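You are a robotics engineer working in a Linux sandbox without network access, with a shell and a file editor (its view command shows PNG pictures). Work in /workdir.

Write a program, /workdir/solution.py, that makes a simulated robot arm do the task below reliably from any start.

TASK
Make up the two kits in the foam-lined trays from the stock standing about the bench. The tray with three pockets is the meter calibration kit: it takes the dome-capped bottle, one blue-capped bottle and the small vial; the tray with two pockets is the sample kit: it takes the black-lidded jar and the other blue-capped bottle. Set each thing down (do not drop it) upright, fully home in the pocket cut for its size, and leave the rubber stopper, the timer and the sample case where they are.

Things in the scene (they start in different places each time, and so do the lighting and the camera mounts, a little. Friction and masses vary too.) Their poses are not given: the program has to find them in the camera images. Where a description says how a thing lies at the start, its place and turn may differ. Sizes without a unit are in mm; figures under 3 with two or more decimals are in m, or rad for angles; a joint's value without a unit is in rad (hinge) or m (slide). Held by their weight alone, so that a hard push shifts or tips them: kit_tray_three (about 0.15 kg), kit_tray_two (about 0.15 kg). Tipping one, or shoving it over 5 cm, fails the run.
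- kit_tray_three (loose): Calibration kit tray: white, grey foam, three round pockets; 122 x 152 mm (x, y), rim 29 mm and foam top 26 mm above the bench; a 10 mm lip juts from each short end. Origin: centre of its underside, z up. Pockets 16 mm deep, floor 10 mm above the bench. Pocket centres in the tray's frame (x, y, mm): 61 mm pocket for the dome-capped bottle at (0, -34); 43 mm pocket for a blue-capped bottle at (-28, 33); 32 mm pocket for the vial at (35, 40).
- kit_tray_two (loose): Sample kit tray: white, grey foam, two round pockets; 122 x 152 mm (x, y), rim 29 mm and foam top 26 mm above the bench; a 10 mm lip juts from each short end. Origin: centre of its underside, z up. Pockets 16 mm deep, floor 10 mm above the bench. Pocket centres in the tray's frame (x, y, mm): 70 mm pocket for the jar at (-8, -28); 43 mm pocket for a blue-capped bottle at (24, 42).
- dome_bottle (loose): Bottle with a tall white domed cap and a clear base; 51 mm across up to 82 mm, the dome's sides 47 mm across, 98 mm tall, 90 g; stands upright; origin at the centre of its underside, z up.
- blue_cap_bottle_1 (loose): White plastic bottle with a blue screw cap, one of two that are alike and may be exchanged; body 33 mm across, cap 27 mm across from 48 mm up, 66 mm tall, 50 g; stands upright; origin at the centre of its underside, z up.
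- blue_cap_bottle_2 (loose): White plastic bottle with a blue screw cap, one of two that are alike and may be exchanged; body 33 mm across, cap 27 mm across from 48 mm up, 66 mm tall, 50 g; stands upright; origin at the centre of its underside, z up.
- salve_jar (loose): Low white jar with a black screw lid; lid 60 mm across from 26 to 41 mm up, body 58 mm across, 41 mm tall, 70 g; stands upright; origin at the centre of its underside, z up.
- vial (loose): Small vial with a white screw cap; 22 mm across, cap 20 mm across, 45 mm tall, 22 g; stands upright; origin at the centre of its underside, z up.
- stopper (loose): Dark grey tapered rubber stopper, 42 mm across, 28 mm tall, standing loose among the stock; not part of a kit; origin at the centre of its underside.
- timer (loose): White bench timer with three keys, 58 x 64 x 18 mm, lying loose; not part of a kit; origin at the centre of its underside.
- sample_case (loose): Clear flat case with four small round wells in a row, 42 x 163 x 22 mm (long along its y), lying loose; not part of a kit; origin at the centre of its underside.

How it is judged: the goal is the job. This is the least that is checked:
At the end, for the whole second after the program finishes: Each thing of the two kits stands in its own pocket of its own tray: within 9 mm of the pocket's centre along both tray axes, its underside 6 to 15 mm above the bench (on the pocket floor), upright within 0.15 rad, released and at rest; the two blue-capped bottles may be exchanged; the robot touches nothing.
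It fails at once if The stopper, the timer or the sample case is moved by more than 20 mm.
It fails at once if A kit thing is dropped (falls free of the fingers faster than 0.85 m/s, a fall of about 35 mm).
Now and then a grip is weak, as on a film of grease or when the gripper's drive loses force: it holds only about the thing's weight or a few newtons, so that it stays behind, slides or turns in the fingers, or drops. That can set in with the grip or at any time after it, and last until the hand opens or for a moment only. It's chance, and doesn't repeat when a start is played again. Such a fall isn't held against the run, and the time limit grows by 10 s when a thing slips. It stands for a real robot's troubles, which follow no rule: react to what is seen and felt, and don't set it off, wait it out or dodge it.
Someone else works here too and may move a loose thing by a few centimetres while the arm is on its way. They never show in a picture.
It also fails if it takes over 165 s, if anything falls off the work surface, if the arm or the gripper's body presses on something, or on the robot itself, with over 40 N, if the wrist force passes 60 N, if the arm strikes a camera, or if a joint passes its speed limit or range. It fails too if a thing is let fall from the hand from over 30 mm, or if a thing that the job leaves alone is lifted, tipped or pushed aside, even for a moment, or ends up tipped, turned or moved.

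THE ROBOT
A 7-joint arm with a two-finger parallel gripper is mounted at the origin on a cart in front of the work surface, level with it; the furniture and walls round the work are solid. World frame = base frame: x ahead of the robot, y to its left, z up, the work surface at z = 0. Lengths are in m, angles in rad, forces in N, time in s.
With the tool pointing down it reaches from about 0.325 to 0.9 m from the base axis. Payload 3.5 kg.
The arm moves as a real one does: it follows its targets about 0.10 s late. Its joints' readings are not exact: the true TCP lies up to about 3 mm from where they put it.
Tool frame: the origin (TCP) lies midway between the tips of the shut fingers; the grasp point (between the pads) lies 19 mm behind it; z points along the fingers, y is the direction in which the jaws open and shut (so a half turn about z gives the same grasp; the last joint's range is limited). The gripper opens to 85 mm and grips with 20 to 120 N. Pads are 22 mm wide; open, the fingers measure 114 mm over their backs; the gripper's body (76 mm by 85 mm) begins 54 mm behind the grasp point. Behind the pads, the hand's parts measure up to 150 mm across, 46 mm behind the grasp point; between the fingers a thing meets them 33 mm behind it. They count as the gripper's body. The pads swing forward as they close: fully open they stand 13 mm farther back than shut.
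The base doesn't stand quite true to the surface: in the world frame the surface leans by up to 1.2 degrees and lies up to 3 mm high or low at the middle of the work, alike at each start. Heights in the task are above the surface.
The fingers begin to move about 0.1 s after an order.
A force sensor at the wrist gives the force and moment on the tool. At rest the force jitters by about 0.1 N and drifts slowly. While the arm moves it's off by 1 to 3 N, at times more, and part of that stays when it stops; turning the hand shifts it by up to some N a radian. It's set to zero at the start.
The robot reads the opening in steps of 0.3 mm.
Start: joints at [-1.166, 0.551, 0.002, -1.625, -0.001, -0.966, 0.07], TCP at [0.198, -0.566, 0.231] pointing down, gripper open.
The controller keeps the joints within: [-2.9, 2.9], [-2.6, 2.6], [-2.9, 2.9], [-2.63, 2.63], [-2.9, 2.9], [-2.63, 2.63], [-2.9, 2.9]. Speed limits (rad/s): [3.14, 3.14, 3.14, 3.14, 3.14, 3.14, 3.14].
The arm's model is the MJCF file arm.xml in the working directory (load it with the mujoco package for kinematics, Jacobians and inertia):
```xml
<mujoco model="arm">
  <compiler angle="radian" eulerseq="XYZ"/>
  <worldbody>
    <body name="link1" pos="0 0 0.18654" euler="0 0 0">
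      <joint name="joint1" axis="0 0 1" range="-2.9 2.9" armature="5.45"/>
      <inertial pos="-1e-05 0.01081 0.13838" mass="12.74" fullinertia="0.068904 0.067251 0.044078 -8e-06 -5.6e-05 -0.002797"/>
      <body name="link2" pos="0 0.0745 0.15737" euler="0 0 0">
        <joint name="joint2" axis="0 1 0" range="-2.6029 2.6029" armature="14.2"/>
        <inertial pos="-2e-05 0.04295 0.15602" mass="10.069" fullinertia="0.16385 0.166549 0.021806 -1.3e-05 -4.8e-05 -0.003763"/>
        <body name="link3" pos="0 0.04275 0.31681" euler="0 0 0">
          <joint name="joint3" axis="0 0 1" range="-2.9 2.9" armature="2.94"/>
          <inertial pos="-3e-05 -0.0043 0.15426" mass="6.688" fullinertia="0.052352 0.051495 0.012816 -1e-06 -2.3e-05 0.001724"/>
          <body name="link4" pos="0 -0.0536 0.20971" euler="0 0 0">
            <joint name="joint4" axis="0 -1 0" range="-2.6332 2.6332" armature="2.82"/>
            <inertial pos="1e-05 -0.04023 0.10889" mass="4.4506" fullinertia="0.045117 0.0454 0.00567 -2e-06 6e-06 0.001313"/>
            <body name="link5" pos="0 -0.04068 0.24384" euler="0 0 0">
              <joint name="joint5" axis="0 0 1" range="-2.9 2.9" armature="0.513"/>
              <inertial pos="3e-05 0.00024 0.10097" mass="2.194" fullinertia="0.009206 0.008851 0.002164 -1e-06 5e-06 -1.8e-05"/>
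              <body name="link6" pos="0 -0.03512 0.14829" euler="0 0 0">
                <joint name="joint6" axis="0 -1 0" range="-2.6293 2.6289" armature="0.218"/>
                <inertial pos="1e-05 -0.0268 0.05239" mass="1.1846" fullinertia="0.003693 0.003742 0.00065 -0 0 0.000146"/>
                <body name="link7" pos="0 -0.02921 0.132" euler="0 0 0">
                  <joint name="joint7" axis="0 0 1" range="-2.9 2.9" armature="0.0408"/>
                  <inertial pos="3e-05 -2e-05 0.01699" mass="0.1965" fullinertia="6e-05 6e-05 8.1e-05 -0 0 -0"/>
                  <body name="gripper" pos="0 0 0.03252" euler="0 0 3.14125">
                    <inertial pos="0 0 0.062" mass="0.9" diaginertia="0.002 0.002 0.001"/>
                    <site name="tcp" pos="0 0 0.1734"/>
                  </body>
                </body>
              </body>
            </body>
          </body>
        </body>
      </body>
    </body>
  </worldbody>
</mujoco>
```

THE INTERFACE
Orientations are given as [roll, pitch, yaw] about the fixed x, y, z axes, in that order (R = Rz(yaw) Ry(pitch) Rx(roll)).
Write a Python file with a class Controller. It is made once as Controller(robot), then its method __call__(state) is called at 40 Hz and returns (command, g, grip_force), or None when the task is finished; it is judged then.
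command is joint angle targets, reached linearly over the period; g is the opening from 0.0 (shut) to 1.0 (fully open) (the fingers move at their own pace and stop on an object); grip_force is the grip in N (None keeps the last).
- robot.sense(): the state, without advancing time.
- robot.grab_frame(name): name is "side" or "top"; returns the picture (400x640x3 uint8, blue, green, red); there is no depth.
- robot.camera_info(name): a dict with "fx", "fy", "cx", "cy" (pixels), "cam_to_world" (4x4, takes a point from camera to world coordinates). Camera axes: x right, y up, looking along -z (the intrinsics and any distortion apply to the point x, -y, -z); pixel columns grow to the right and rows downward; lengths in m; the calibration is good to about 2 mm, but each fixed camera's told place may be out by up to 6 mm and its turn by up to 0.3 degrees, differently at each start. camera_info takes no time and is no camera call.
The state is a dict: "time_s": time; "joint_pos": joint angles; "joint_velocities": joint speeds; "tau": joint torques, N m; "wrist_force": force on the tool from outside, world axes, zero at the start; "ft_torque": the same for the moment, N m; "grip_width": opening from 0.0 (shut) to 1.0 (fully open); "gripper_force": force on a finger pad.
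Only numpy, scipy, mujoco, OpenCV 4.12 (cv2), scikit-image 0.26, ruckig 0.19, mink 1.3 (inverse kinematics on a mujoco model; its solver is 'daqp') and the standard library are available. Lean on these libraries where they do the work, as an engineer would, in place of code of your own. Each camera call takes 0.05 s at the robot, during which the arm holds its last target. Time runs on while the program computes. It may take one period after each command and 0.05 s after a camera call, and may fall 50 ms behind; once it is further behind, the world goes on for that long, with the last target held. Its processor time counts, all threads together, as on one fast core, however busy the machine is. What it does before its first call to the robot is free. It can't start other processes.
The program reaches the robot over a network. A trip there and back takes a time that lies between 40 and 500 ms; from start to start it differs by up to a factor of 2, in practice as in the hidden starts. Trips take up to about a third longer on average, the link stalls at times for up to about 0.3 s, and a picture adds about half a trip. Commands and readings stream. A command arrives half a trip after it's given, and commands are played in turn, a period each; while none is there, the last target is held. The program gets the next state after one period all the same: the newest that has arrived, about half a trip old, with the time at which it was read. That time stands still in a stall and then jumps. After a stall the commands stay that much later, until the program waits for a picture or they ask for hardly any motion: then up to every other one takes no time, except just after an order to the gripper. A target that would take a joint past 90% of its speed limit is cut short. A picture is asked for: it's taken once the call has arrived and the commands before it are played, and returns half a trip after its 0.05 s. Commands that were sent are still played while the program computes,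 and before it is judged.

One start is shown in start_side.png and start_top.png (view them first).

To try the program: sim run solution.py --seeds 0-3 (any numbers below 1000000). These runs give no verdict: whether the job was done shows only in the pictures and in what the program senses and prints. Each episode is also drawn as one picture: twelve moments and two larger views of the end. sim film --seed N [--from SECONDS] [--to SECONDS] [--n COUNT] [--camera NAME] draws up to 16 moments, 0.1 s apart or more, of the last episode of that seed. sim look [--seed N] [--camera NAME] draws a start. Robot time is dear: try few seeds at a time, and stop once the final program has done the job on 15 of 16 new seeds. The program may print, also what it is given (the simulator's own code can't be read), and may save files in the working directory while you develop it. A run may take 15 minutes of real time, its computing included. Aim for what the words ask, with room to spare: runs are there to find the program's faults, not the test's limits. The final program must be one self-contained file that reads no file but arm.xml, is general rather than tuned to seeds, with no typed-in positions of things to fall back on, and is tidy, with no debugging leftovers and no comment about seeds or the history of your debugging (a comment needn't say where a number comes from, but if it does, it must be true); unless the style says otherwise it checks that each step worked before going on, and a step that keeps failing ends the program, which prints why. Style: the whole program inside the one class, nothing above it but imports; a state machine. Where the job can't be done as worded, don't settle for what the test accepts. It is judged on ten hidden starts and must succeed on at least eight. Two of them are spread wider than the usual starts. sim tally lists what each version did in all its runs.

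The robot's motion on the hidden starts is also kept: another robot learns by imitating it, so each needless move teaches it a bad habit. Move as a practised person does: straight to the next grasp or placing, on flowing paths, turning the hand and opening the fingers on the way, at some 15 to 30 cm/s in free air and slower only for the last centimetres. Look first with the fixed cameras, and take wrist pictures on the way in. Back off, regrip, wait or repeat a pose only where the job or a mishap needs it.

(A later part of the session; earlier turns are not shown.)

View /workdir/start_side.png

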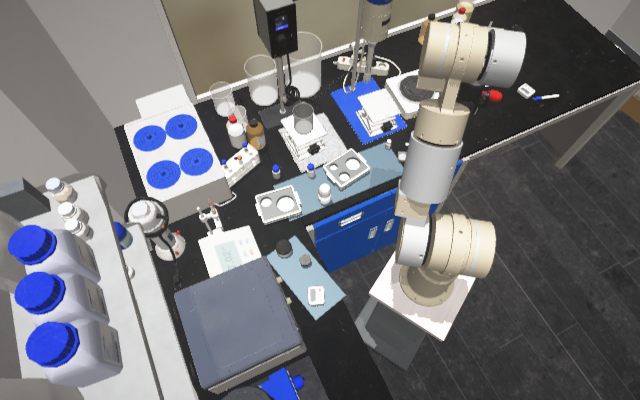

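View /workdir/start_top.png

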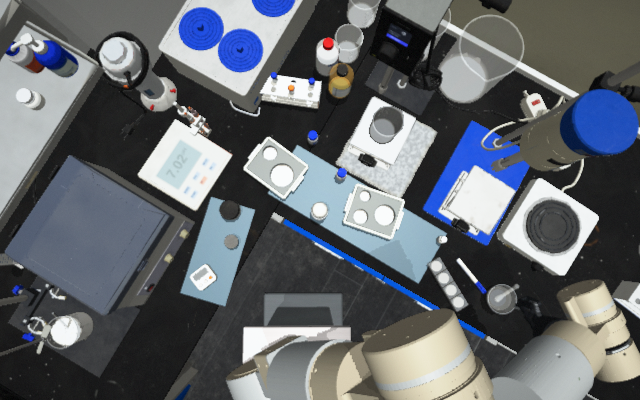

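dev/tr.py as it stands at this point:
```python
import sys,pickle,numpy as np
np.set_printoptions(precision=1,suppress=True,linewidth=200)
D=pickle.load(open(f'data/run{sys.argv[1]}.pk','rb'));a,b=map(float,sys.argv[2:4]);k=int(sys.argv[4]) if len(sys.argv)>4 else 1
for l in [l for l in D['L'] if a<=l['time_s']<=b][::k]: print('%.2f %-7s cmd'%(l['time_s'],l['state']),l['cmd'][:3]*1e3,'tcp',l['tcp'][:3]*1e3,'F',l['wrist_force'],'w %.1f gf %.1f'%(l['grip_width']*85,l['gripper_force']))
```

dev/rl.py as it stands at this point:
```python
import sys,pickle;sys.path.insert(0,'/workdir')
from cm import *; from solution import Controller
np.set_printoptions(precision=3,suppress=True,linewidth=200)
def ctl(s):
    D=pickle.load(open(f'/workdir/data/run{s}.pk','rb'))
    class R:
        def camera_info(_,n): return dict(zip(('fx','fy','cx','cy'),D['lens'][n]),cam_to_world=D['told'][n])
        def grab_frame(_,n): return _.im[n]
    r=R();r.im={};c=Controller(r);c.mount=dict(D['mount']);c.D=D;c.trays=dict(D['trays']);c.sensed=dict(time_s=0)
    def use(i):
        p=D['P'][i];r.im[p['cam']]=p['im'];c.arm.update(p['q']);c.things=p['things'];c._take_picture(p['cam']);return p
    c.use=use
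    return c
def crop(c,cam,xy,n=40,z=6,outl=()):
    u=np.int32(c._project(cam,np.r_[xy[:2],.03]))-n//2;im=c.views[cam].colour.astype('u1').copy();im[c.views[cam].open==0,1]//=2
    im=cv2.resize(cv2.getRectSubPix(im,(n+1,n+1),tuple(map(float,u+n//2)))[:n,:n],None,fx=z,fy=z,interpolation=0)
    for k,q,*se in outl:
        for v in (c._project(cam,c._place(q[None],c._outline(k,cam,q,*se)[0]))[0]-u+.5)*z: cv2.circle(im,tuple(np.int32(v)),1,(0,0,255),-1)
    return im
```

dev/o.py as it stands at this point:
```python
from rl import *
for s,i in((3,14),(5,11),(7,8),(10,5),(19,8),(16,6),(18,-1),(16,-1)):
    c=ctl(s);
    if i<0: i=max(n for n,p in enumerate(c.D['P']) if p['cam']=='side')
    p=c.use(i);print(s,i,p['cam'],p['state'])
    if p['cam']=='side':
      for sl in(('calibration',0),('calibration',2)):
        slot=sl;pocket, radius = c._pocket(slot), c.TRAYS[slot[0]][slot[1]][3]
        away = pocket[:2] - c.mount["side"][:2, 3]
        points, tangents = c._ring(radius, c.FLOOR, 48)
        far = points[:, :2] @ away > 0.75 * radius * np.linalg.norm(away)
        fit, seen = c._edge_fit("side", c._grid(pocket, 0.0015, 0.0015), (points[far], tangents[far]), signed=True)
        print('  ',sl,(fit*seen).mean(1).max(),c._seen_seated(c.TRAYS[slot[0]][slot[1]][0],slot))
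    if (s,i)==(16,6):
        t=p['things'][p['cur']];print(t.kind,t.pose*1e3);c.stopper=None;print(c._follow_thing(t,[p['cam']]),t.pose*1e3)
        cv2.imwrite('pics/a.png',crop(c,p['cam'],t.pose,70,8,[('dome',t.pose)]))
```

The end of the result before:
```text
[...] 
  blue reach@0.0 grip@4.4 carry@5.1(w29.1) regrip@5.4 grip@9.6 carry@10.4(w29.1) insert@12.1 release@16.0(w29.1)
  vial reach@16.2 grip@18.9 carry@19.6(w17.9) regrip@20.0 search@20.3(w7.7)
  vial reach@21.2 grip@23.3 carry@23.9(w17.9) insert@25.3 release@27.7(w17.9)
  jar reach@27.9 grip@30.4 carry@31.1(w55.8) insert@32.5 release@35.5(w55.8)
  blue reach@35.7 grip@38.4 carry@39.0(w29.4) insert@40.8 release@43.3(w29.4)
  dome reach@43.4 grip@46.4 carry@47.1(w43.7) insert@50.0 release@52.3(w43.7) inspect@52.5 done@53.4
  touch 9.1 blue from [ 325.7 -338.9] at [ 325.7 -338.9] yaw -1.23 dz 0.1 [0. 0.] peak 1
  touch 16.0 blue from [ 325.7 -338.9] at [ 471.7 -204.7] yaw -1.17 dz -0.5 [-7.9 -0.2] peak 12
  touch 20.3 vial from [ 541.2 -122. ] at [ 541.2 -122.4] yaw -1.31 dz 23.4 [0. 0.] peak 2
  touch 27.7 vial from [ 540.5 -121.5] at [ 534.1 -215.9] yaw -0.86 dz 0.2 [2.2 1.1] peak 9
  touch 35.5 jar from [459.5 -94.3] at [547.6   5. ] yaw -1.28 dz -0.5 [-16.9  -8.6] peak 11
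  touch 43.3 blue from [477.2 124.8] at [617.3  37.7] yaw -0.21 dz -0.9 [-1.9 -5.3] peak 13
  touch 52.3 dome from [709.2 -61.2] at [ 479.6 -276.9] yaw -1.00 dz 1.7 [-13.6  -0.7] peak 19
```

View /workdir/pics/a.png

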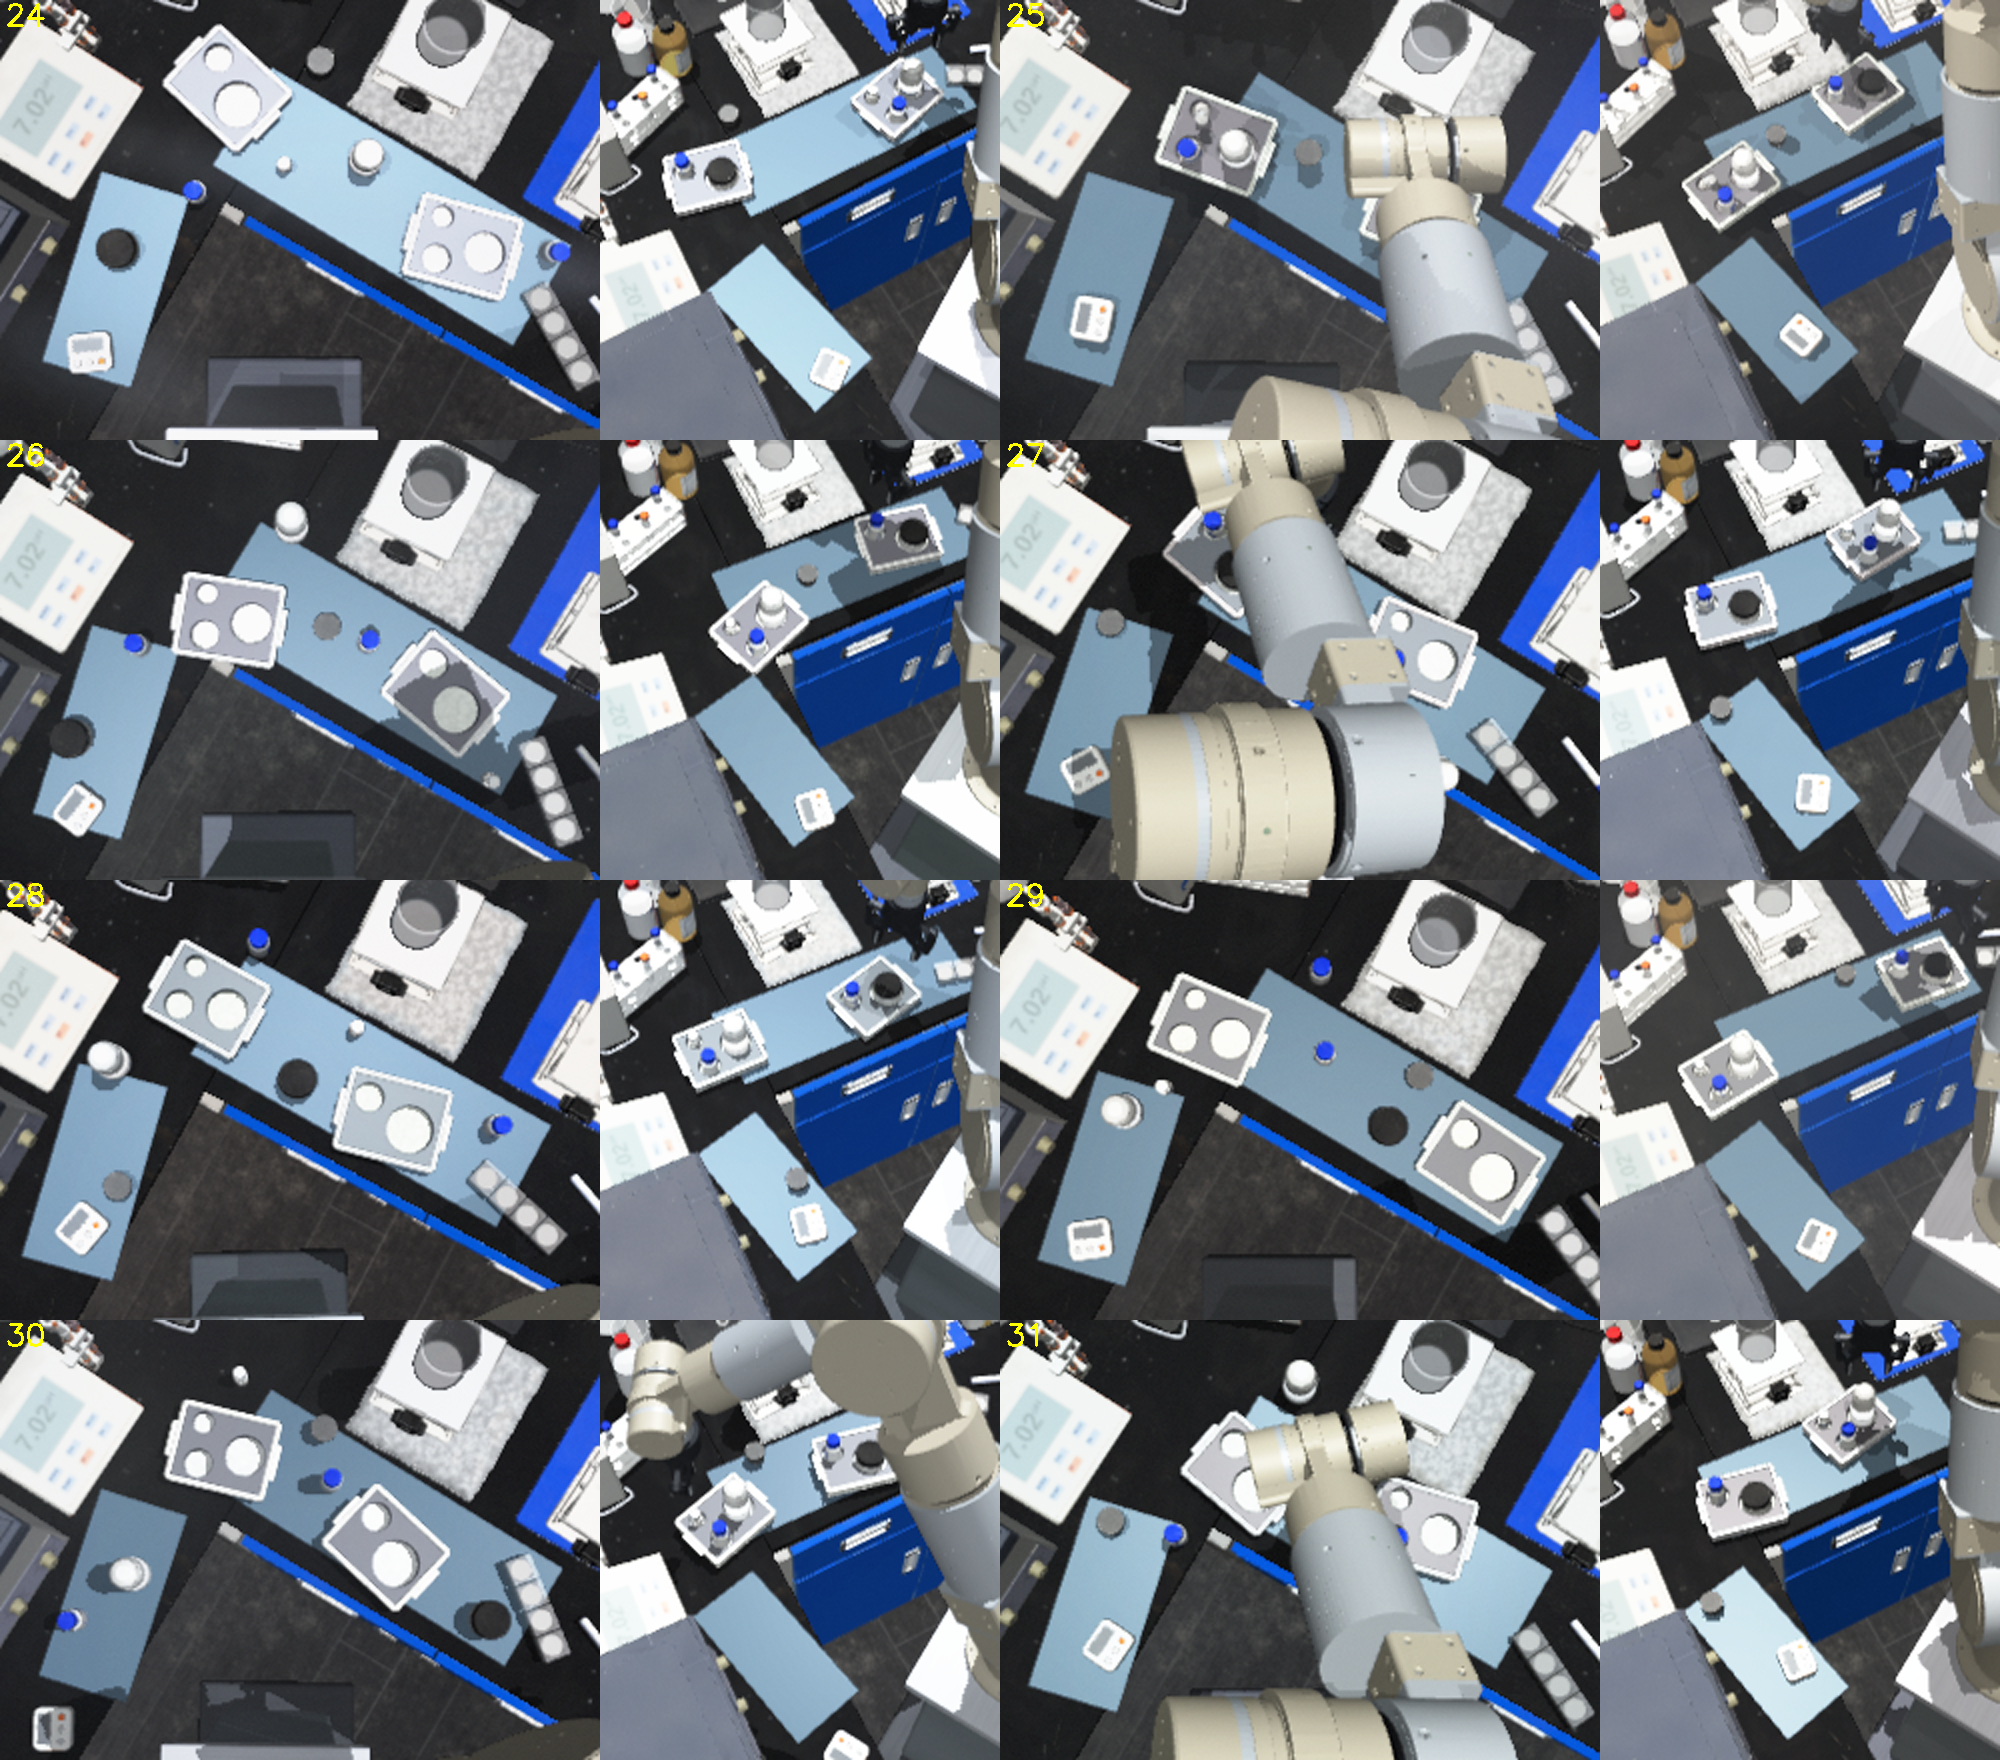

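```bash
cd /workdir && python dev/tr.py 25 22.8 27.3 3; python dev/m.py 24 25 26 27 28 29 30 31; sim film --seed 25 --from 25 --to 30 --n 8 --camera side; python - <<'E'
import pickle,numpy as np
v=[]
for s in range(32):
    for e in pickle.load(open(f'data/run{s}.pk','rb'))['E']:
        if e[6] and abs(e[6][0]-e[5])>.0025: v.append((s,round(e[1],1),e[2],round((e[6][0]-e[5])*1e3,1),(e[6][1]*1e3).round(1)))
for x in v:print(x)
E
```

```text
22.80 grip    cmd [300.8 320.8  18.7] tcp [300.8 321.2  18.5] F [ 0.1 -0.   0.4] w 23.1 gf 0.0
22.88 carry   cmd [300.8 320.8  19.1] tcp [300.9 321.2  18.7] F [0.3 0.3 0. ] w 18.7 gf 29.3
22.95 carry   cmd [300.8 320.8  21.8] tcp [300.9 321.1  18.7] F [0.3 0.2 0.1] w 18.7 gf 29.3
23.02 carry   cmd [300.8 320.8  28.6] tcp [300.8 321.   18.7] F [0.2 0.4 2.1] w 18.1 gf 26.7
23.10 carry   cmd [300.9 320.7  40.1] tcp [300.8 321.   18.7] F [ 0.7 -0.2  1.2] w 18.1 gf 26.5
23.18 carry   cmd [301.4 320.4  54.7] tcp [300.4 321.3  19.1] F [ 0.4  0.5 -0.4] w 18.1 gf 25.4
23.25 carry   cmd [302.9 319.3  69. ] tcp [299.9 320.6  21.2] F [ 0.1 -0.1 -1.3] w 18.1 gf 22.1
23.33 carry   cmd [305.3 317.6  82. ] tcp [299.5 320.2  28.2] F [ 0.3  0.4 -2.3] w 18.1 gf 22.0
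23.41 carry   cmd [308.8 315.2  93.2] tcp [299.8 319.9  39.6] F [-0.2 -0.5 -0.6] w 18.1 gf 22.0
23.47 carry   cmd [313.4 311.9 103. ] tcp [300.7 319.8  50.9] F [0.2 0.2 0.3] w 18.1 gf 22.0
23.55 carry   cmd [319.4 307.7 111.3] tcp [303.2 319.1  67.8] F [-0.3  0.6  1.4] w 18.1 gf 22.0
23.62 carry   cmd [326.4 302.8 117.4] tcp [305.8 316.8  81.4] F [-0.2 -0.3  0.1] w 18.1 gf 22.0
23.70 carry   cmd [334.5 297.1 121.5] tcp [309.2 313.9  93. ] F [-0.5  1.2  0.4] w 18.4 gf 21.1
23.77 carry   cmd [344.1 290.4 123.8] tcp [313.8 310.7 103. ] F [-0.1  0.8  0.6] w 18.4 gf 21.0
23.85 carry   cmd [356.5 281.6 124.4] tcp [319.5 306.7 111.4] F [-0.1  0.8  0.1] w 18.4 gf 21.0
23.93 carry   cmd [372.2 270.6 124.4] tcp [326.  302.8 117.9] F [-0.9  0.4  0.5] w 18.4 gf 21.0
24.00 carry   cmd [389.3 258.6 124.4] tcp [333.9 297.1 122.2] F [-0.4  0.5  0.5] w 18.4 gf 21.0
24.08 carry   cmd [406.5 246.5 124.4] tcp [344.4 289.6 124.8] F [-0.5  0.4  0.7] w 18.4 gf 21.0
24.16 carry   cmd [423.7 234.4 124.4] tcp [356.8 281.  125.8] F [-0.6  1.5  0.7] w 18.4 gf 21.0
24.23 carry   cmd [440.9 222.4 124.4] tcp [370.3 271.3 125.8] F [-1.2  0.1  0.5] w 18.4 gf 21.0
24.31 carry   cmd [458.1 210.3 124.4] tcp [388.9 257.9 125.5] F [-0.8 -0.3 -0.2] w 18.4 gf 21.0
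24.38 carry   cmd [475.2 198.2 124.4] tcp [404.1 247.1 125.2] F [-0.7  0.6 -1.2] w 18.4 gf 21.0
24.45 carry   cmd [492.4 186.1 124.4] tcp [421.2 235.1 125.1] F [-0.5 -0.5  0.2] w 18.4 gf 21.0
24.52 carry   cmd [509.6 174.1 124.4] tcp [438.2 223.1 125. ] F [ 0.5 -0.2  0.1] w 18.4 gf 21.0
24.60 carry   cmd [526.8 162.  124.4] tcp [455.3 211.1 124.8] F [-0.2  0.6  0.1] w 18.4 gf 21.0
24.68 carry   cmd [544.  149.9 124.4] tcp [474.2 197.5 124.7] F [ 0.1  0.4 -1.3] w 18.4 gf 21.0
24.75 carry   cmd [561.1 137.8 124.4] tcp [489.2 186.  124.5] F [ 0.5  0.1 -1. ] w 18.4 gf 21.0
24.82 carry   cmd [577.2 126.5 124.4] tcp [506.3 173.9 124.4] F [ 0.7  0.5 -0. ] w 18.4 gf 21.0
24.90 carry   cmd [590.4 117.2 123.6] tcp [523.4 161.8 124.3] F [-0.4 -0.7  0.5] w 18.4 gf 21.0
24.98 carry   cmd [601.4 109.5 121.1] tcp [540.5 149.6 124.1] F [ 0.1  0.  -0.2] w 18.4 gf 21.0
25.06 carry   cmd [610.8 103.  116.5] tcp [559.4 136.1 124. ] F [1.4 0.  0.2] w 18.4 gf 21.0
25.12 carry   cmd [618.5  97.5 109.5] tcp [572.  127.1 123.7] F [ 1.3  0.4 -0.8] w 18.4 gf 21.0
25.20 carry   cmd [624.4  93.3 100.2] tcp [587.5 116.1 122.7] F [ 1.5 -0.7 -0.5] w 18.4 gf 21.0
25.28 carry   cmd [628.4  90.6  89. ] tcp [599.9 107.6 120.1] F [1.2 0.7 0.9] w 18.4 gf 21.0
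25.35 carry   cmd [630.4  89.1  78.3] tcp [608.4 101.9 116.1] F [ 0.  -0.4  0.4] w 18.4 gf 21.0
25.43 carry   cmd [631.1  88.6  70.2] tcp [617.4  97.1 108.6] F [0.7 0.3 0.6] w 18.4 gf 21.0
25.50 carry   cmd [631.3  88.5  64.1] tcp [622.9  94.2 100.2] F [ 0.6  0.2 -0.2] w 18.4 gf 21.0
25.57 carry   cmd [631.3  88.5  59.5] tcp [626.9  91.1  88.9] F [0.4 0.1 0.2] w 18.4 gf 21.0
25.66 carry   cmd [631.3  88.5  55.9] tcp [628.6  88.9  76.3] F [ 0.4 -0.2 -0.5] w 18.4 gf 21.0
25.68 carry   cmd [631.3  88.5  53.4] tcp [628.7  88.6  74.2] F [-0.2 -0.5 -1.2] w 18.4 gf 21.0
25.79 insert  cmd [631.3  88.5  52.3] tcp [630.6  88.5  64.1] F [ 0.7 -0.7 -0.6] w 18.4 gf 21.0
25.88 insert  cmd [631.3  88.5  51.4] tcp [630.8  88.9  59.8] F [ 0.1  0.7 -0.5] w 18.4 gf 21.0
25.96 insert  cmd [631.3  88.5  50.4] tcp [631.5  88.8  58.2] F [ 0.2 -0.3  0.6] w 18.4 gf 21.0
26.02 insert  cmd [631.3  88.5  49.4] tcp [632.1  89.   56.6] F [ 0.9 -0.2  0.2] w 18.4 gf 21.0
26.11 insert  cmd [631.3  88.5  48.4] tcp [631.2  88.5  53.5] F [ 0.2  0.  -0.4] w 18.4 gf 21.0
26.18 insert  cmd [631.3  88.5  47.5] tcp [631.2  88.1  52.3] F [-0.4 -0.1  0.1] w 18.4 gf 21.0
26.26 insert  cmd [631.3  88.5  46.5] tcp [631.5  88.4  51.3] F [0.2 0.5 0.1] w 18.4 gf 21.0
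26.32 insert  cmd [631.3  88.5  45.5] tcp [631.5  88.6  50.6] F [0.3 0.3 0.1] w 18.4 gf 21.0
26.40 insert  cmd [631.3  88.5  44.5] tcp [631.5  88.5  49.4] F [-0.3  0.1  0.2] w 18.4 gf 21.0
26.48 insert  cmd [631.3  88.5  43.6] tcp [631.4  88.4  48.2] F [-0.2  0.6 -0.2] w 18.4 gf 21.0
26.56 insert  cmd [631.3  88.5  42.6] tcp [631.4  88.4  47.2] F [ 0.   0.2 -0.1] w 18.4 gf 21.0
26.62 insert  cmd [631.3  88.5  41.6] tcp [631.4  88.4  46.3] F [-0.1 -0.1 -0.4] w 18.4 gf 21.0
26.70 insert  cmd [631.3  88.5  40.6] tcp [631.5  88.5  45.3] F [0.1 0.2 1.4] w 18.4 gf 21.2
26.78 insert  cmd [631.3  88.5  39.7] tcp [632.3  88.8  44.6] F [1.2 0.4 2.7] w 18.4 gf 21.4
26.85 insert  cmd [631.3  88.5  44. ] tcp [632.6  88.9  44. ] F [1.4 0.6 6.2] w 17.9 gf 32.2
26.93 insert  cmd [631.3  88.5  44. ] tcp [633.1  89.   43.5] F [1.4 0.9 9.3] w 17.9 gf 32.5
27.00 release cmd [631.3  88.5  44. ] tcp [633.3  89.1  42.7] F [2.1 0.6 1. ] w 17.9 gf 31.4
27.07 release cmd [631.3  88.5  44. ] tcp [631.6  88.9  40.3] F [ 1.7  0.3 -0. ] w 17.9 gf 31.4
27.15 reach   cmd [631.3  88.5  44.1] tcp [631.1  88.8  39.4] F [ 2.5  0.1 -0.7] w 17.9 gf 31.4
27.23 reach   cmd [631.3  88.5  45.8] tcp [631.   88.4  41.9] F [0.6 0.7 0.3] w 17.9 gf 31.4
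27.30 reach   cmd [631.3  88.5  51.1] tcp [631.3  88.2  43.7] F [0.  0.1 0.8] w 26.1 gf 0.0
23
top blue 1 [-3.5  1. ] [0. 0.]
top jar 0 [nan nan] [nan nan]
side blue 15 [-0.117  0.233] [1.183 1.181]
side jar 7 [-0.071  0.107] [1.301 1.777]
0 [-0.1 -0.3] se [0.5 0.4] res [1.493 1.131] [1.663 2.953 3.734]
2 [ 0.2 -0.2 -0.2 -0.3] se [0.4 0.6 0.6 0.4] res [1.498 1.137] [1.671 2.935 3.714]
4 [-0.1 -0.6  3.1  4.  -1.1 -0.2] se [0.4 0.6 1.3 1.3 0.6 0.3] res [1.368 1.013] [1.347 2.607 3.213]
6 [-0.5  0.7  1.7  0.3 -0.6 -6.9 -1.1  0.1] se [0.4 0.6 1.3 1.4 1.2 1.7 0.5 0.3] res [1.08  0.991] [1.316 2.056 2.752]
picture: /workdir/pics/part_3_25.png
(8, 26.8, 'vial', np.float64(27.9), array([0., 0.]))
(10, 17.8, 'blue', np.float64(23.0), array([-3.5,  1.7]))
(10, 47.3, 'jar', np.float64(7.1), array([  7.8, -14.7]))
(12, 20.3, 'blue', np.float64(13.0), array([-15.2,  -0.3]))
(13, 14.2, 'jar', np.float64(27.0), array([0., 0.]))
(15, 51.1, 'jar', np.float64(3.0), array([18.2, -0. ]))
(18, 34.0, 'vial', np.float64(13.8), array([ 8.7, -2. ]))
(18, 36.0, 'vial', np.float64(17.0), array([ 0.9, -4.6]))
(18, 37.1, 'vial', np.float64(16.7), array([ 6.3, -4.5]))
(18, 38.2, 'vial', np.float64(13.9), array([  3.9, -10. ]))
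(18, 39.1, 'vial', np.float64(13.2), array([-62.2, -18.6]))
(19, 35.7, 'blue', np.float64(-6.0), array([0., 0.]))
(21, 29.7, 'jar', np.float64(32.9), array([0., 0.]))
(22, 23.5, 'jar', np.float64(8.4), array([15.9,  0.5]))
(25, 27.0, 'vial', np.float64(12.6), array([-4.9, -0.7]))
(27, 29.6, 'vial', np.float64(23.4), array([0., 0.]))
(31, 20.3, 'vial', np.float64(23.4), array([0., 0.]))
/workdir/dev/m.py:20: RuntimeWarning: Mean of empty slice.
  for j in(0,1): m=(R[:,1]==k)&(R[:,2]==j);print('side' if k else 'top','jar' if j else 'blue',m.sum(),R[m,3:5].mean(0),R[m,3:5].std(0))
numpy/_core/_methods.py:136: RuntimeWarning: invalid value encountered in divide
  ret = um.true_divide(
numpy/_core/_methods.py:222: RuntimeWarning: Degrees of freedom <= 0 for slice
  ret = _var(a, axis=axis, dtype=dtype, out=out, ddof=ddof,
numpy/_core/_methods.py:180: RuntimeWarning: invalid value encountered in divide
  arrmean = um.true_divide(arrmean, div, out=arrmean,
numpy/_core/_methods.py:211: RuntimeWarning: invalid value encountered in divide
  ret = um.true_divide(
```

```bash
cd /workdir && cat > dev/o.py <<'E'
from rl import *
c=ctl(25);R=[]
print([(i,p['cam'],p['state'],round(p['t'],1)) for i,p in enumerate(c.D['P'])])
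t=[t for t in c.D['P'][2]['things'] if t.kind=='vial'][0]
for i in(0,1,4):
    p=c.use(i);R.append(crop(c,p['cam'],t.pose,30,12,[('vial',t.pose)]));print(t.pose*1e3,c._refine('vial',t.pose,[p['cam']])[0]*1e3)
q=c._pocket(('calibration',2));R2=[]
for i in(5,-2,-1):
    p=c.use(i);R2.append(crop(c,p['cam'],q,30,12,[('vial',q,True)]))
cv2.imwrite('pics/a.png',np.vstack([np.hstack(R),np.hstack(R2)]))
import pickle
for s in range(32):
    L=pickle.load(open(f'data/run{s}.pk','rb'))['L']
    o=[(l['grip_width']*85,l['gripper_force']) for l in L if l['kind']=='vial' and l['state']=='carry']
    if o: print(s,np.round(o[3],1),np.round(o[len(o)//2],1),np.round(o[-1],1),[ (e[3][:2]*1e3).round() for e in pickle.load(open(f'data/run{s}.pk','rb'))['E'] if e[2]=='vial'][:1])
E
python dev/o.py; sim film --seed 25 --from 23.5 --to 29 --n 12 --camera top
```

View /workdir/pics/a.png

View /workdir/pics/part_3_25.png

```text
[(0, 'top', 'survey', 0.0), (1, 'side', 'survey', 0.0), (2, 'side', 'reach', 2.9), (3, 'side', 'reach', 11.4), (4, 'side', 'reach', 20.8), (5, 'side', 'reach', 28.8), (6, 'side', 'reach', 37.9), (7, 'side', 'inspect', 44.8), (8, 'top', 'inspect', 44.8)]
[300.8 320.8   0. ] [300.  320.5   0. ]
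[300.8 320.8   0. ] [301.7 321.1   0. ]
[300.8 320.8   0. ] [301.9 320.8   0. ]
0 [17.9 29.7] [17.9 29.3] [17.9 29.3] [array([476., 192.])]
1 [18.7 30.1] [18.7 30.2] [18.7 30.2] [array([357., 302.])]
2 [18.7 29.6] [18.4 29.3] [18.4 29.3] [array([460., 145.])]
3 [18.4 29.7] [18.4 29.3] [18.4 29.3] [array([475., 231.])]
4 [18.1 29.7] [18.1 29.6] [18.1 29.5] [array([710., -86.])]
5 [18.4 29.9] [18.4 29.3] [18.4 29.3] [array([ 446., -379.])]
6 [18.4 29.6] [18.1 29.3] [18.1 29.3] [array([ 439., -139.])]
7 [17.9 29.8] [17.9 29.3] [17.9 29.3] [array([ 416., -379.])]
8 [17.6 31.4] [17.6 31.4] [20.1  0.4] [array([ 596., -132.])]
9 [18.7 29.8] [18.7 29.3] [18.7 29.3] [array([ 358., -287.])]
10 [18.7 29.4] [18.7 29.3] [18.7 29.3] [array([307., 300.])]
11 [18.7 29.3] [18.7 29.3] [18.7 29.3] [array([382., 292.])]
12 [18.4 29.8] [17.9 31. ] [17.9 30.4] [array([ 496., -315.])]
13 [17.6 30.5] [17.6 30.2] [17.6 30.2] [array([699.,  42.])]
14 [19.  29.5] [19.  29.3] [19.  29.3] [array([ 308., -306.])]
15 [18.4 29.5] [18.4 29.3] [18.4 29.3] [array([ 450., -381.])]
16 [18.4 29.5] [18.4 29.3] [18.4 29.3] [array([474., -34.])]
17 [18.7 29.3] [18.7 29.3] [18.7 29.3] [array([456., -40.])]
18 [19.  29.5] [19.  29.3] [19.  29.3] [array([271., 331.])]
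19 [18.4 29.7] [18.4 29.3] [18.4 29.3] [array([500., 111.])]
20 [18.7 29.8] [18.7 29.3] [18.7 29.3] [array([ 385., -361.])]
21 [18.4 29.5] [18.4 29.1] [18.4 29.1] [array([569., 210.])]
22 [18.7 29.7] [18.7 29.3] [18.7 29.3] [array([ 324., -342.])]
23 [18.7 29.5] [18.7 29.3] [18.7 29.3] [array([ 308., -316.])]
24 [18.4 29.8] [18.4 29.3] [18.4 29.3] [array([545., -19.])]
25 [18.7 29.4] [18.4 21. ] [18.4 21. ] [array([301., 321.])]
26 [18.7 29.4] [18.7 29.3] [18.7 29.3] [array([ 298., -347.])]
27 [17.9 31.7] [17.6 30.9] [17.6 30.9] [array([666., -66.])]
28 [18.4 28.9] [18.4 28.8] [18.4 28.8] [array([ 577., -159.])]
29 [18.4 29.8] [18.4 29.3] [18.4 29.3] [array([509., 157.])]
30 [18.1 29.1] [18.1 28.8] [18.1 28.8] [array([713.,  49.])]
31 [17.9 31.1] [17.9 31.1] [17.9 31.1] [array([ 541., -122.])]
picture: /workdir/pics/part_4_25.png
```

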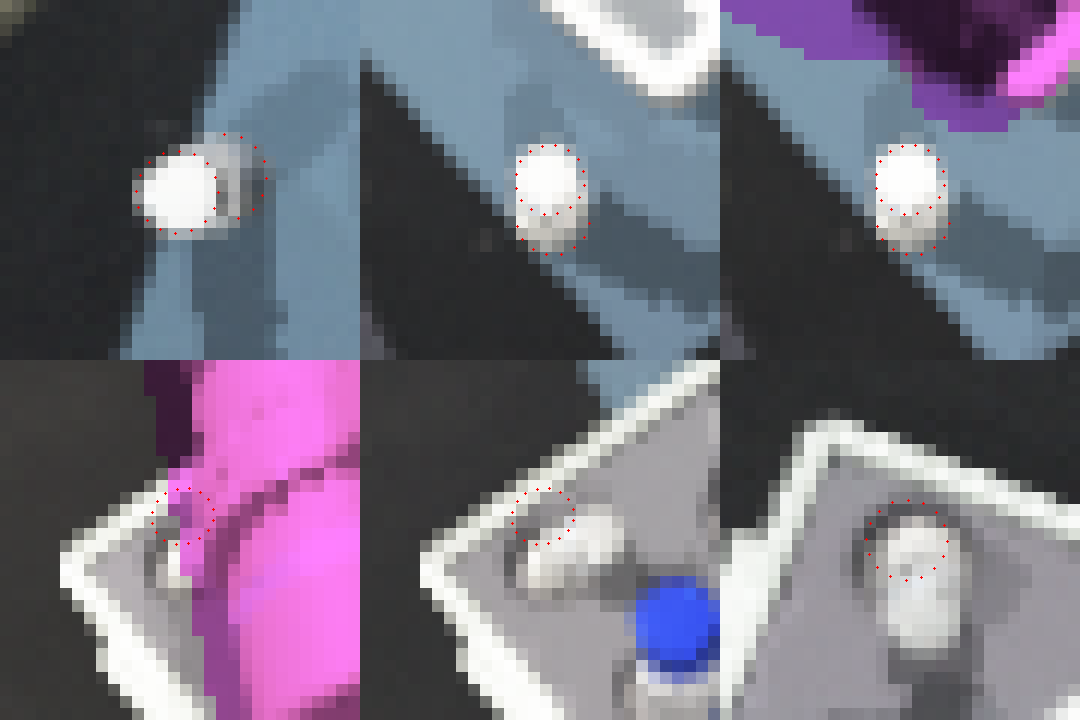

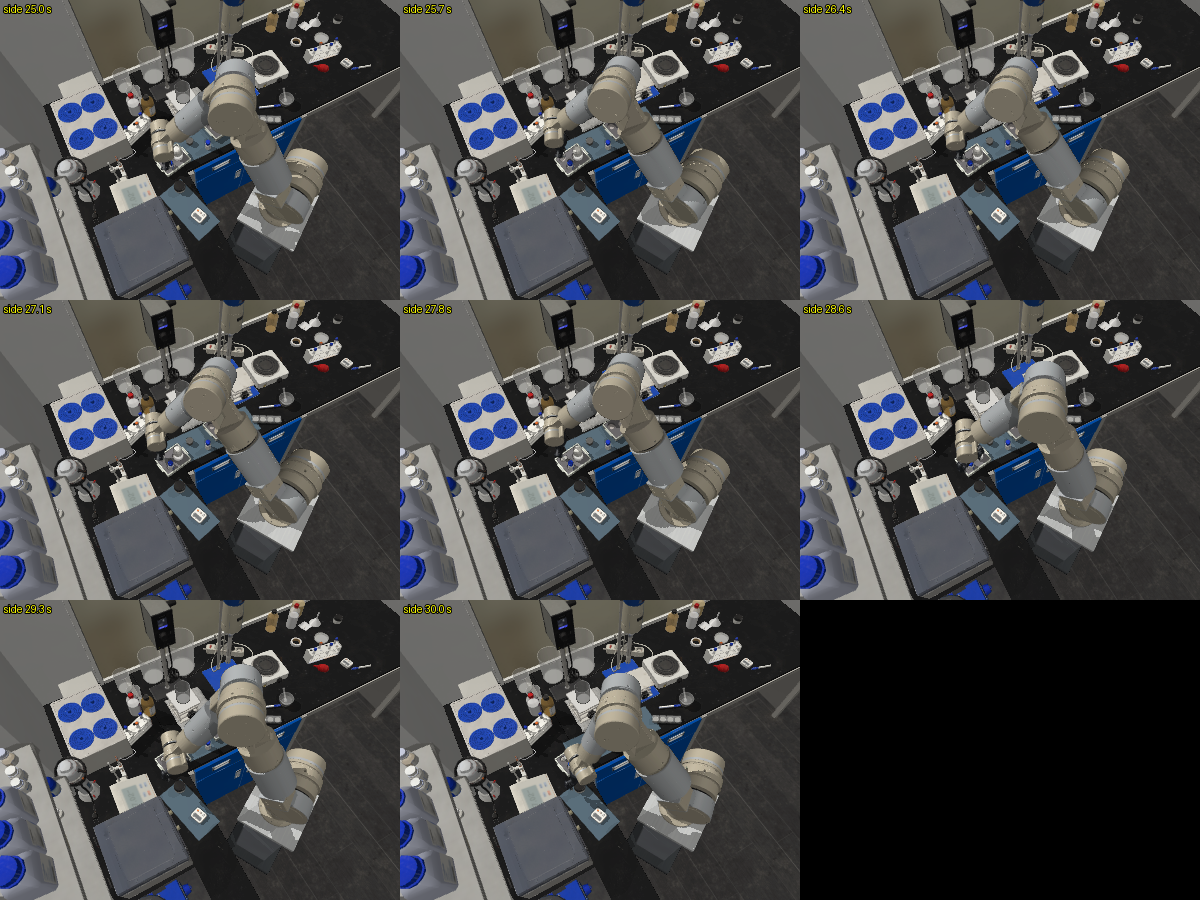

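```bash
cd /workdir && cat > dev/p.py <<'E'
import pickle,sys,numpy as np,itertools
N=0;V=[]
for s in map(int,sys.argv[1:]):
    D=pickle.load(open(f'data/run{s}.pk','rb'));L=D['L']
    G=[(k,list(g)) for k,g in itertools.groupby(L,lambda l:'carry' if l['state'] in('carry','insert') else l['state'])]
    for n,(k,g) in enumerate(G):
        if k!='carry' or G[n-1][0]!='grip': continue
        N+=1
        ca=[l for l in g if l['state']=='carry'];f=np.array([l['gripper_force'] for l in ca]);w=np.array([l['grip_width']*85 for l in ca]);fi=np.array([l['gripper_force'] for l in g])
        e=[e for e in D['E'] if g[0]['time_s']<e[1]<=g[-1]['time_s']+.2 and e[6]]
        dz=[round((x[6][0]-x[5])*1e3,1) for x in e]
        odd=fi.min()<27.5 or f.max()>32 or np.ptp(w)>.7 or any(abs(d)>2.5 for d in dz) or G[n+1][0]!='release'
        if odd:
            i=np.argmax(fi<27.5);print(s,g[0]['kind'],'t%.1f'%g[0]['time_s'],G[n+1][0],'dz',[float(d) for d in dz],'w',w[0].round(1),w.min().round(1),w.max().round(1),'onset %.2f'%(i*.025),g[i]['state'],'z%.0f'%(1e3*(g[i]['tcp'][2]-g[0]['tcp'][2])),'f',fi[max(i-1,0):i+24:2].round(0).astype(int),'last',fi[-8].round())
        else: V.append((f.min(),f.max()))
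print(N,np.min(V,0),np.max(V,0))
E
python dev/p.py $(seq 0 31)
```

```text
0 jar t37.5 release dz [2.2] w 55.5 55.5 55.5 onset 0.00 carry z0 f [33 33 33 33 33 33 32 32 32 32 32 32] last 32.0
1 jar t16.3 release dz [0.7] w 54.9 54.9 54.9 onset 0.00 carry z0 f [33 33 33 33 33 33 33 32 31 31 31 31] last 31.0
1 blue t32.7 search dz [] w 29.9 24.2 29.9 onset 0.12 carry z-0 f [28 25  8  6  6  5  5  3  2  4  5  0] last 1.0
2 jar t35.8 search dz [] w 55.5 47.8 56.3 onset 0.20 carry z0 f [32 21 19 18 15  7  9  0] last 15.0
2 jar t41.7 release dz [0.3] w 55.5 55.5 55.5 onset 0.00 carry z0 f [32 32 32 32 32 32 31 31 31 31 31 31] last 31.0
3 blue t12.7 search dz [] w 30.2 21.7 30.8 onset 0.28 carry z-0 f [32 13 10  9  8  4  6  9 10  0] last 4.0
3 jar t26.7 search dz [] w 54.7 47.2 56.3 onset 0.18 carry z0 f [30  7  5  4  3  3  4  0] last 3.0
3 jar t32.6 release dz [1.9] w 54.4 54.4 54.4 onset 0.00 carry z0 f [33 32 32 33 32 33 32 31 31 31 31 31] last 31.0
3 dome t50.5 release dz [1.4] w 45.1 45.1 45.1 onset 0.00 carry z0 f [32 31 31 31 31 31 31 31 31 31 31 31] last 31.0
4 jar t30.6 release dz [-0.5] w 55.5 55.5 55.5 onset 0.00 carry z0 f [34 32 32 33 32 32 31 31 31 31 31 31] last 31.0
5 jar t30.2 search dz [] w 55.2 27.2 55.2 onset 0.35 carry z0 f [29 19  8  3  0  0  0  0] last 3.0
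5 jar t36.2 release dz [0.0] w 54.9 54.9 54.9 onset 0.00 carry z0 f [31 33 33 33 33 33 32 31 31 31 31 31] last 31.0
5 dome t44.1 release dz [1.1] w 44.2 44.2 44.2 onset 0.00 carry z0 f [31 31 31 31 31 31 31 31 31 31 31 31] last 31.0
6 vial t5.6 search dz [] w 18.4 9.6 20.1 onset 0.15 carry z-0 f [31 10  2  1  1  0  0  1  1  0  0] last 1.0
6 jar t29.9 release dz [2.1] w 54.9 54.9 54.9 onset 0.00 carry z0 f [33 32 33 32 32 32 32 32 31 31 31 31] last 31.0
7 jar t21.7 release dz [-0.4] w 55.5 55.2 55.5 onset 0.00 carry z0 f [33 32 32 32 32 32 31 31 31 31 31 31] last 31.0
8 dome t5.0 regrip dz [] w 44.0 44.0 44.8 onset 0.18 carry z-0 f [29 23  5  3] last 29.0
8 dome t8.8 release dz [-0.7] w 43.7 43.7 43.7 onset 0.00 carry z0 f [31 32 32 32 32 32 31 31 31 31 31 31] last 31.0
8 vial t26.0 regrip dz [] w 17.6 17.6 20.1 onset 0.25 carry z-0 f [31  2  1] last 31.0
9 jar t11.8 release dz [0.4] w 55.2 55.2 55.2 onset 0.00 carry z0 f [33 33 33 33 33 33 32 32 32 32 32 32] last 32.0
10 blue t16.6 regrip dz [] w 30.2 30.2 31.9 onset 0.23 carry z-0 f [30  4  3] last 30.0
10 dome t26.5 release dz [-0.2] w 44.5 44.5 44.5 onset 0.00 carry z0 f [30 32 32 32 32 32 32 32 31 30 30 30] last 30.0
10 jar t41.9 release dz [7.1] w 55.2 53.0 55.2 onset 0.78 carry z56 f [31 33 33 33 33 33 33 33 33 33 33 33 33] last 33.0
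11 dome t32.4 regrip dz [] w 44.5 44.2 45.3 onset 0.12 carry z-0 f [30 27  7  3  3] last 27.0
11 dome t36.7 release dz [-0.3] w 44.2 44.2 44.2 onset 0.00 carry z0 f [30 32 32 32 32 32 32 31 30 30 30 30] last 30.0
11 jar t45.1 release dz [1.1] w 55.5 55.5 55.5 onset 0.00 carry z0 f [31 33 32 33 33 33 33 32 31 32 32 32] last 32.0
12 vial t5.5 search dz [] w 18.4 0.0 18.7 onset 0.40 carry z-0 f [30 19 10  3  0  0  0  0  0] last 1.0
12 blue t18.7 regrip dz [] w 30.5 30.5 32.1 onset 0.20 carry z-0 f [30  7  4] last 30.0
12 jar t39.8 release dz [-1.1] w 55.5 55.5 55.5 onset 0.00 carry z0 f [31 34 33 32 33 32 33 32 31 31 31 31] last 32.0
12 dome t49.0 release dz [0.7] w 44.0 44.0 44.0 onset 0.00 carry z0 f [31 32 32 32 32 32 32 32 31 31 31 31] last 31.0
13 jar t13.5 regrip dz [] w 54.9 54.9 56.9 onset 0.23 carry z-0 f [31  8  2  2] last 31.0
13 jar t17.6 release dz [1.0] w 54.9 54.9 54.9 onset 0.00 carry z0 f [31 33 32 32 32 32 32 32 31 31 31 31] last 31.0
13 dome t41.5 release dz [-0.7] w 44.8 44.8 44.8 onset 0.00 carry z0 f [30 31 31 31 31 31 31 31 31 31 31 31] last 31.0
14 jar t21.4 release dz [-0.9] w 55.5 55.5 55.5 onset 0.00 carry z0 f [31 33 32 32 32 32 32 31 31 31 31 31] last 31.0
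14 dome t37.2 release dz [0.8] w 45.3 45.3 45.3 onset 0.00 carry z0 f [31 31 32 31 32 31 31 31 31 31 31 31] last 31.0
15 blue t15.4 regrip dz [] w 29.9 29.7 30.5 onset 0.25 carry z-0 f [33 18 16] last 32.0
15 dome t28.0 release dz [-0.7] w 45.3 45.3 45.3 onset 0.00 carry z0 f [31 32 31 32 32 32 32 32 31 31 31 31] last 31.0
15 jar t45.1 release dz [3.0] w 54.9 54.9 54.9 onset 0.00 carry z0 f [31 33 33 33 32 33 32 32 32 31 31 31] last 31.0
16 jar t20.6 release dz [-1.3] w 56.3 56.0 56.3 onset 0.00 carry z0 f [31 33 32 33 32 32 32 32 32 32 32 32] last 32.0
16 blue t28.3 release dz [1.4] w 30.5 30.2 31.9 onset 0.83 carry z59 f [28  9 30 30 30 30 30 30 30 30 30 30 30] last 30.0
17 jar t29.1 release dz [1.5] w 54.9 54.9 54.9 onset 0.00 carry z0 f [32 33 34 33 33 33 33 32 32 32 32 32] last 32.0
17 dome t39.0 release dz [0.6] w 44.5 44.5 44.5 onset 0.00 carry z0 f [31 33 32 32 32 32 32 32 31 31 31 31] last 31.0
18 jar t21.8 release dz [-0.0] w 55.2 55.2 55.2 onset 0.00 carry z0 f [32 34 33 33 33 32 31 31 31 31 31 31] last 31.0
18 vial t29.6 put_back dz [13.8, 17.0, 16.7, 13.9, 13.2] w 19.0 19.0 19.0 onset 0.00 carry z0 f [29 29 29 29 29 29 29 29 29 29 29 29] last 29.0
18 dome t51.4 release dz [1.6] w 44.2 44.2 44.2 onset 0.00 carry z0 f [31 31 31 31 31 31 31 31 31 31 31 31] last 31.0
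19 jar t4.8 release dz [-0.0] w 54.9 54.9 54.9 onset 0.00 carry z0 f [31 34 33 33 33 33 32 31 31 31 31 31] last 31.0
19 blue t13.6 regrip dz [] w 30.5 30.5 31.9 onset 0.25 carry z-0 f [28  4  2] last 29.0
19 blue t27.7 release dz [-6.0] w 30.2 30.2 31.6 onset 1.88 carry z51 f [29 11  8  8  8  8  8  8  8  8  8  8  8] last 8.0
19 dome t46.9 release dz [1.0] w 44.2 44.2 44.2 onset 0.00 carry z0 f [30 31 31 31 31 31 31 30 31 31 31 31] last 31.0
20 jar t20.2 release dz [-0.2] w 55.5 55.5 55.5 onset 0.00 carry z0 f [32 34 32 33 32 32 32 32 32 32 32 32] last 32.0
20 dome t35.0 release dz [1.9] w 45.1 45.1 45.1 onset 0.00 carry z0 f [31 31 31 32 31 31 32 32 32 32 31 31] last 31.0
21 blue t4.7 release dz [-0.5] w 30.5 30.5 30.8 onset 0.43 carry z5 f [30 24 24 24 24 24 24 24 24 24 24 24 24] last 24.0
21 jar t29.0 regrip dz [] w 55.5 55.5 56.3 onset 0.28 carry z0 f [32 11  7] last 33.0
21 jar t34.3 release dz [0.2] w 55.2 55.2 55.2 onset 0.00 carry z0 f [31 33 32 32 32 32 31 31 31 31 31 31] last 31.0
21 dome t44.0 release dz [-0.2] w 43.7 43.7 43.7 onset 0.00 carry z0 f [31 32 32 32 32 31 31 31 31 31 31 31] last 31.0
22 jar t20.5 release dz [8.4] w 55.8 55.8 55.8 onset 1.43 insert z40 f [32 35 35 35 35 35 35 35 35 35 35 35 35] last 35.0
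23 blue t14.8 regrip dz [] w 28.8 28.8 30.5 onset 0.23 carry z-0 f [30  7  2] last 30.0
23 jar t33.5 release dz [2.0] w 54.7 54.7 54.7 onset 0.00 carry z0 f [32 34 32 33 33 33 33 32 31 31 31 31] last 31.0
24 jar t14.3 release dz [-1.1] w 56.0 56.0 56.0 onset 0.00 carry z0 f [32 33 32 33 33 33 32 32 32 32 32 32] last 32.0
25 dome t4.8 release dz [0.1] w 44.2 44.2 44.2 onset 0.00 carry z0 f [31 32 31 32 32 32 31 31 31 31 31 31] last 31.0
25 vial t22.9 release dz [12.6] w 18.7 18.1 18.7 onset 0.18 carry z-0 f [29 27 27 26 24 22 22 22 22 22 22 22 22] last 21.0
25 jar t30.8 release dz [0.2] w 55.2 55.2 55.2 onset 0.00 carry z0 f [31 34 32 32 32 32 32 31 31 31 31 31] last 31.0
26 dome t21.1 release dz [1.6] w 44.2 44.2 44.2 onset 0.00 carry z0 f [31 32 31 32 31 31 32 31 31 31 31 31] last 31.0
26 jar t29.2 release dz [0.1] w 55.8 55.8 55.8 onset 0.00 carry z0 f [32 33 33 32 32 32 32 32 32 32 32 32] last 32.0
27 jar t21.6 release dz [-1.1] w 55.8 55.8 55.8 onset 0.00 carry z0 f [32 33 32 32 32 32 32 32 32 32 32 32] last 32.0
27 vial t29.0 regrip dz [] w 17.9 17.9 19.8 onset 0.20 carry z0 f [29  9  1  1] last 30.0
27 dome t41.0 release dz [-1.0] w 44.8 44.8 44.8 onset 0.00 carry z0 f [31 32 32 32 32 32 31 31 31 31 31 31] last 31.0
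28 jar t34.2 release dz [0.9] w 55.2 55.2 55.2 onset 0.00 carry z0 f [31 34 33 33 33 33 32 31 31 31 31 31] last 31.0
29 jar t41.0 release dz [0.5] w 56.0 55.8 56.0 onset 0.00 carry z0 f [31 33 32 32 32 32 32 32 32 31 31 31] last 31.0
30 jar t4.4 release dz [0.2] w 55.5 55.5 55.5 onset 0.00 carry z0 f [31 33 32 32 32 32 32 32 32 32 32 32] last 32.0
31 blue t5.1 regrip dz [] w 29.1 29.1 30.5 onset 0.23 carry z-0 f [30  5  3] last 30.0
31 vial t19.6 regrip dz [] w 17.9 17.9 19.8 onset 0.23 carry z-0 f [31  6  1] last 31.0
31 jar t31.1 release dz [-0.5] w 55.8 55.8 55.8 onset 0.00 carry z0 f [33 32 32 32 32 32 32 32 32 32 32 32] last 32.0
31 dome t47.1 release dz [1.7] w 43.7 43.7 43.7 onset 0.00 carry z0 f [30 31 31 32 31 31 31 31 31 30 30 30] last 30.0
176 [28.75241148 29.40156051] [31.19540732 31.98893559]
```

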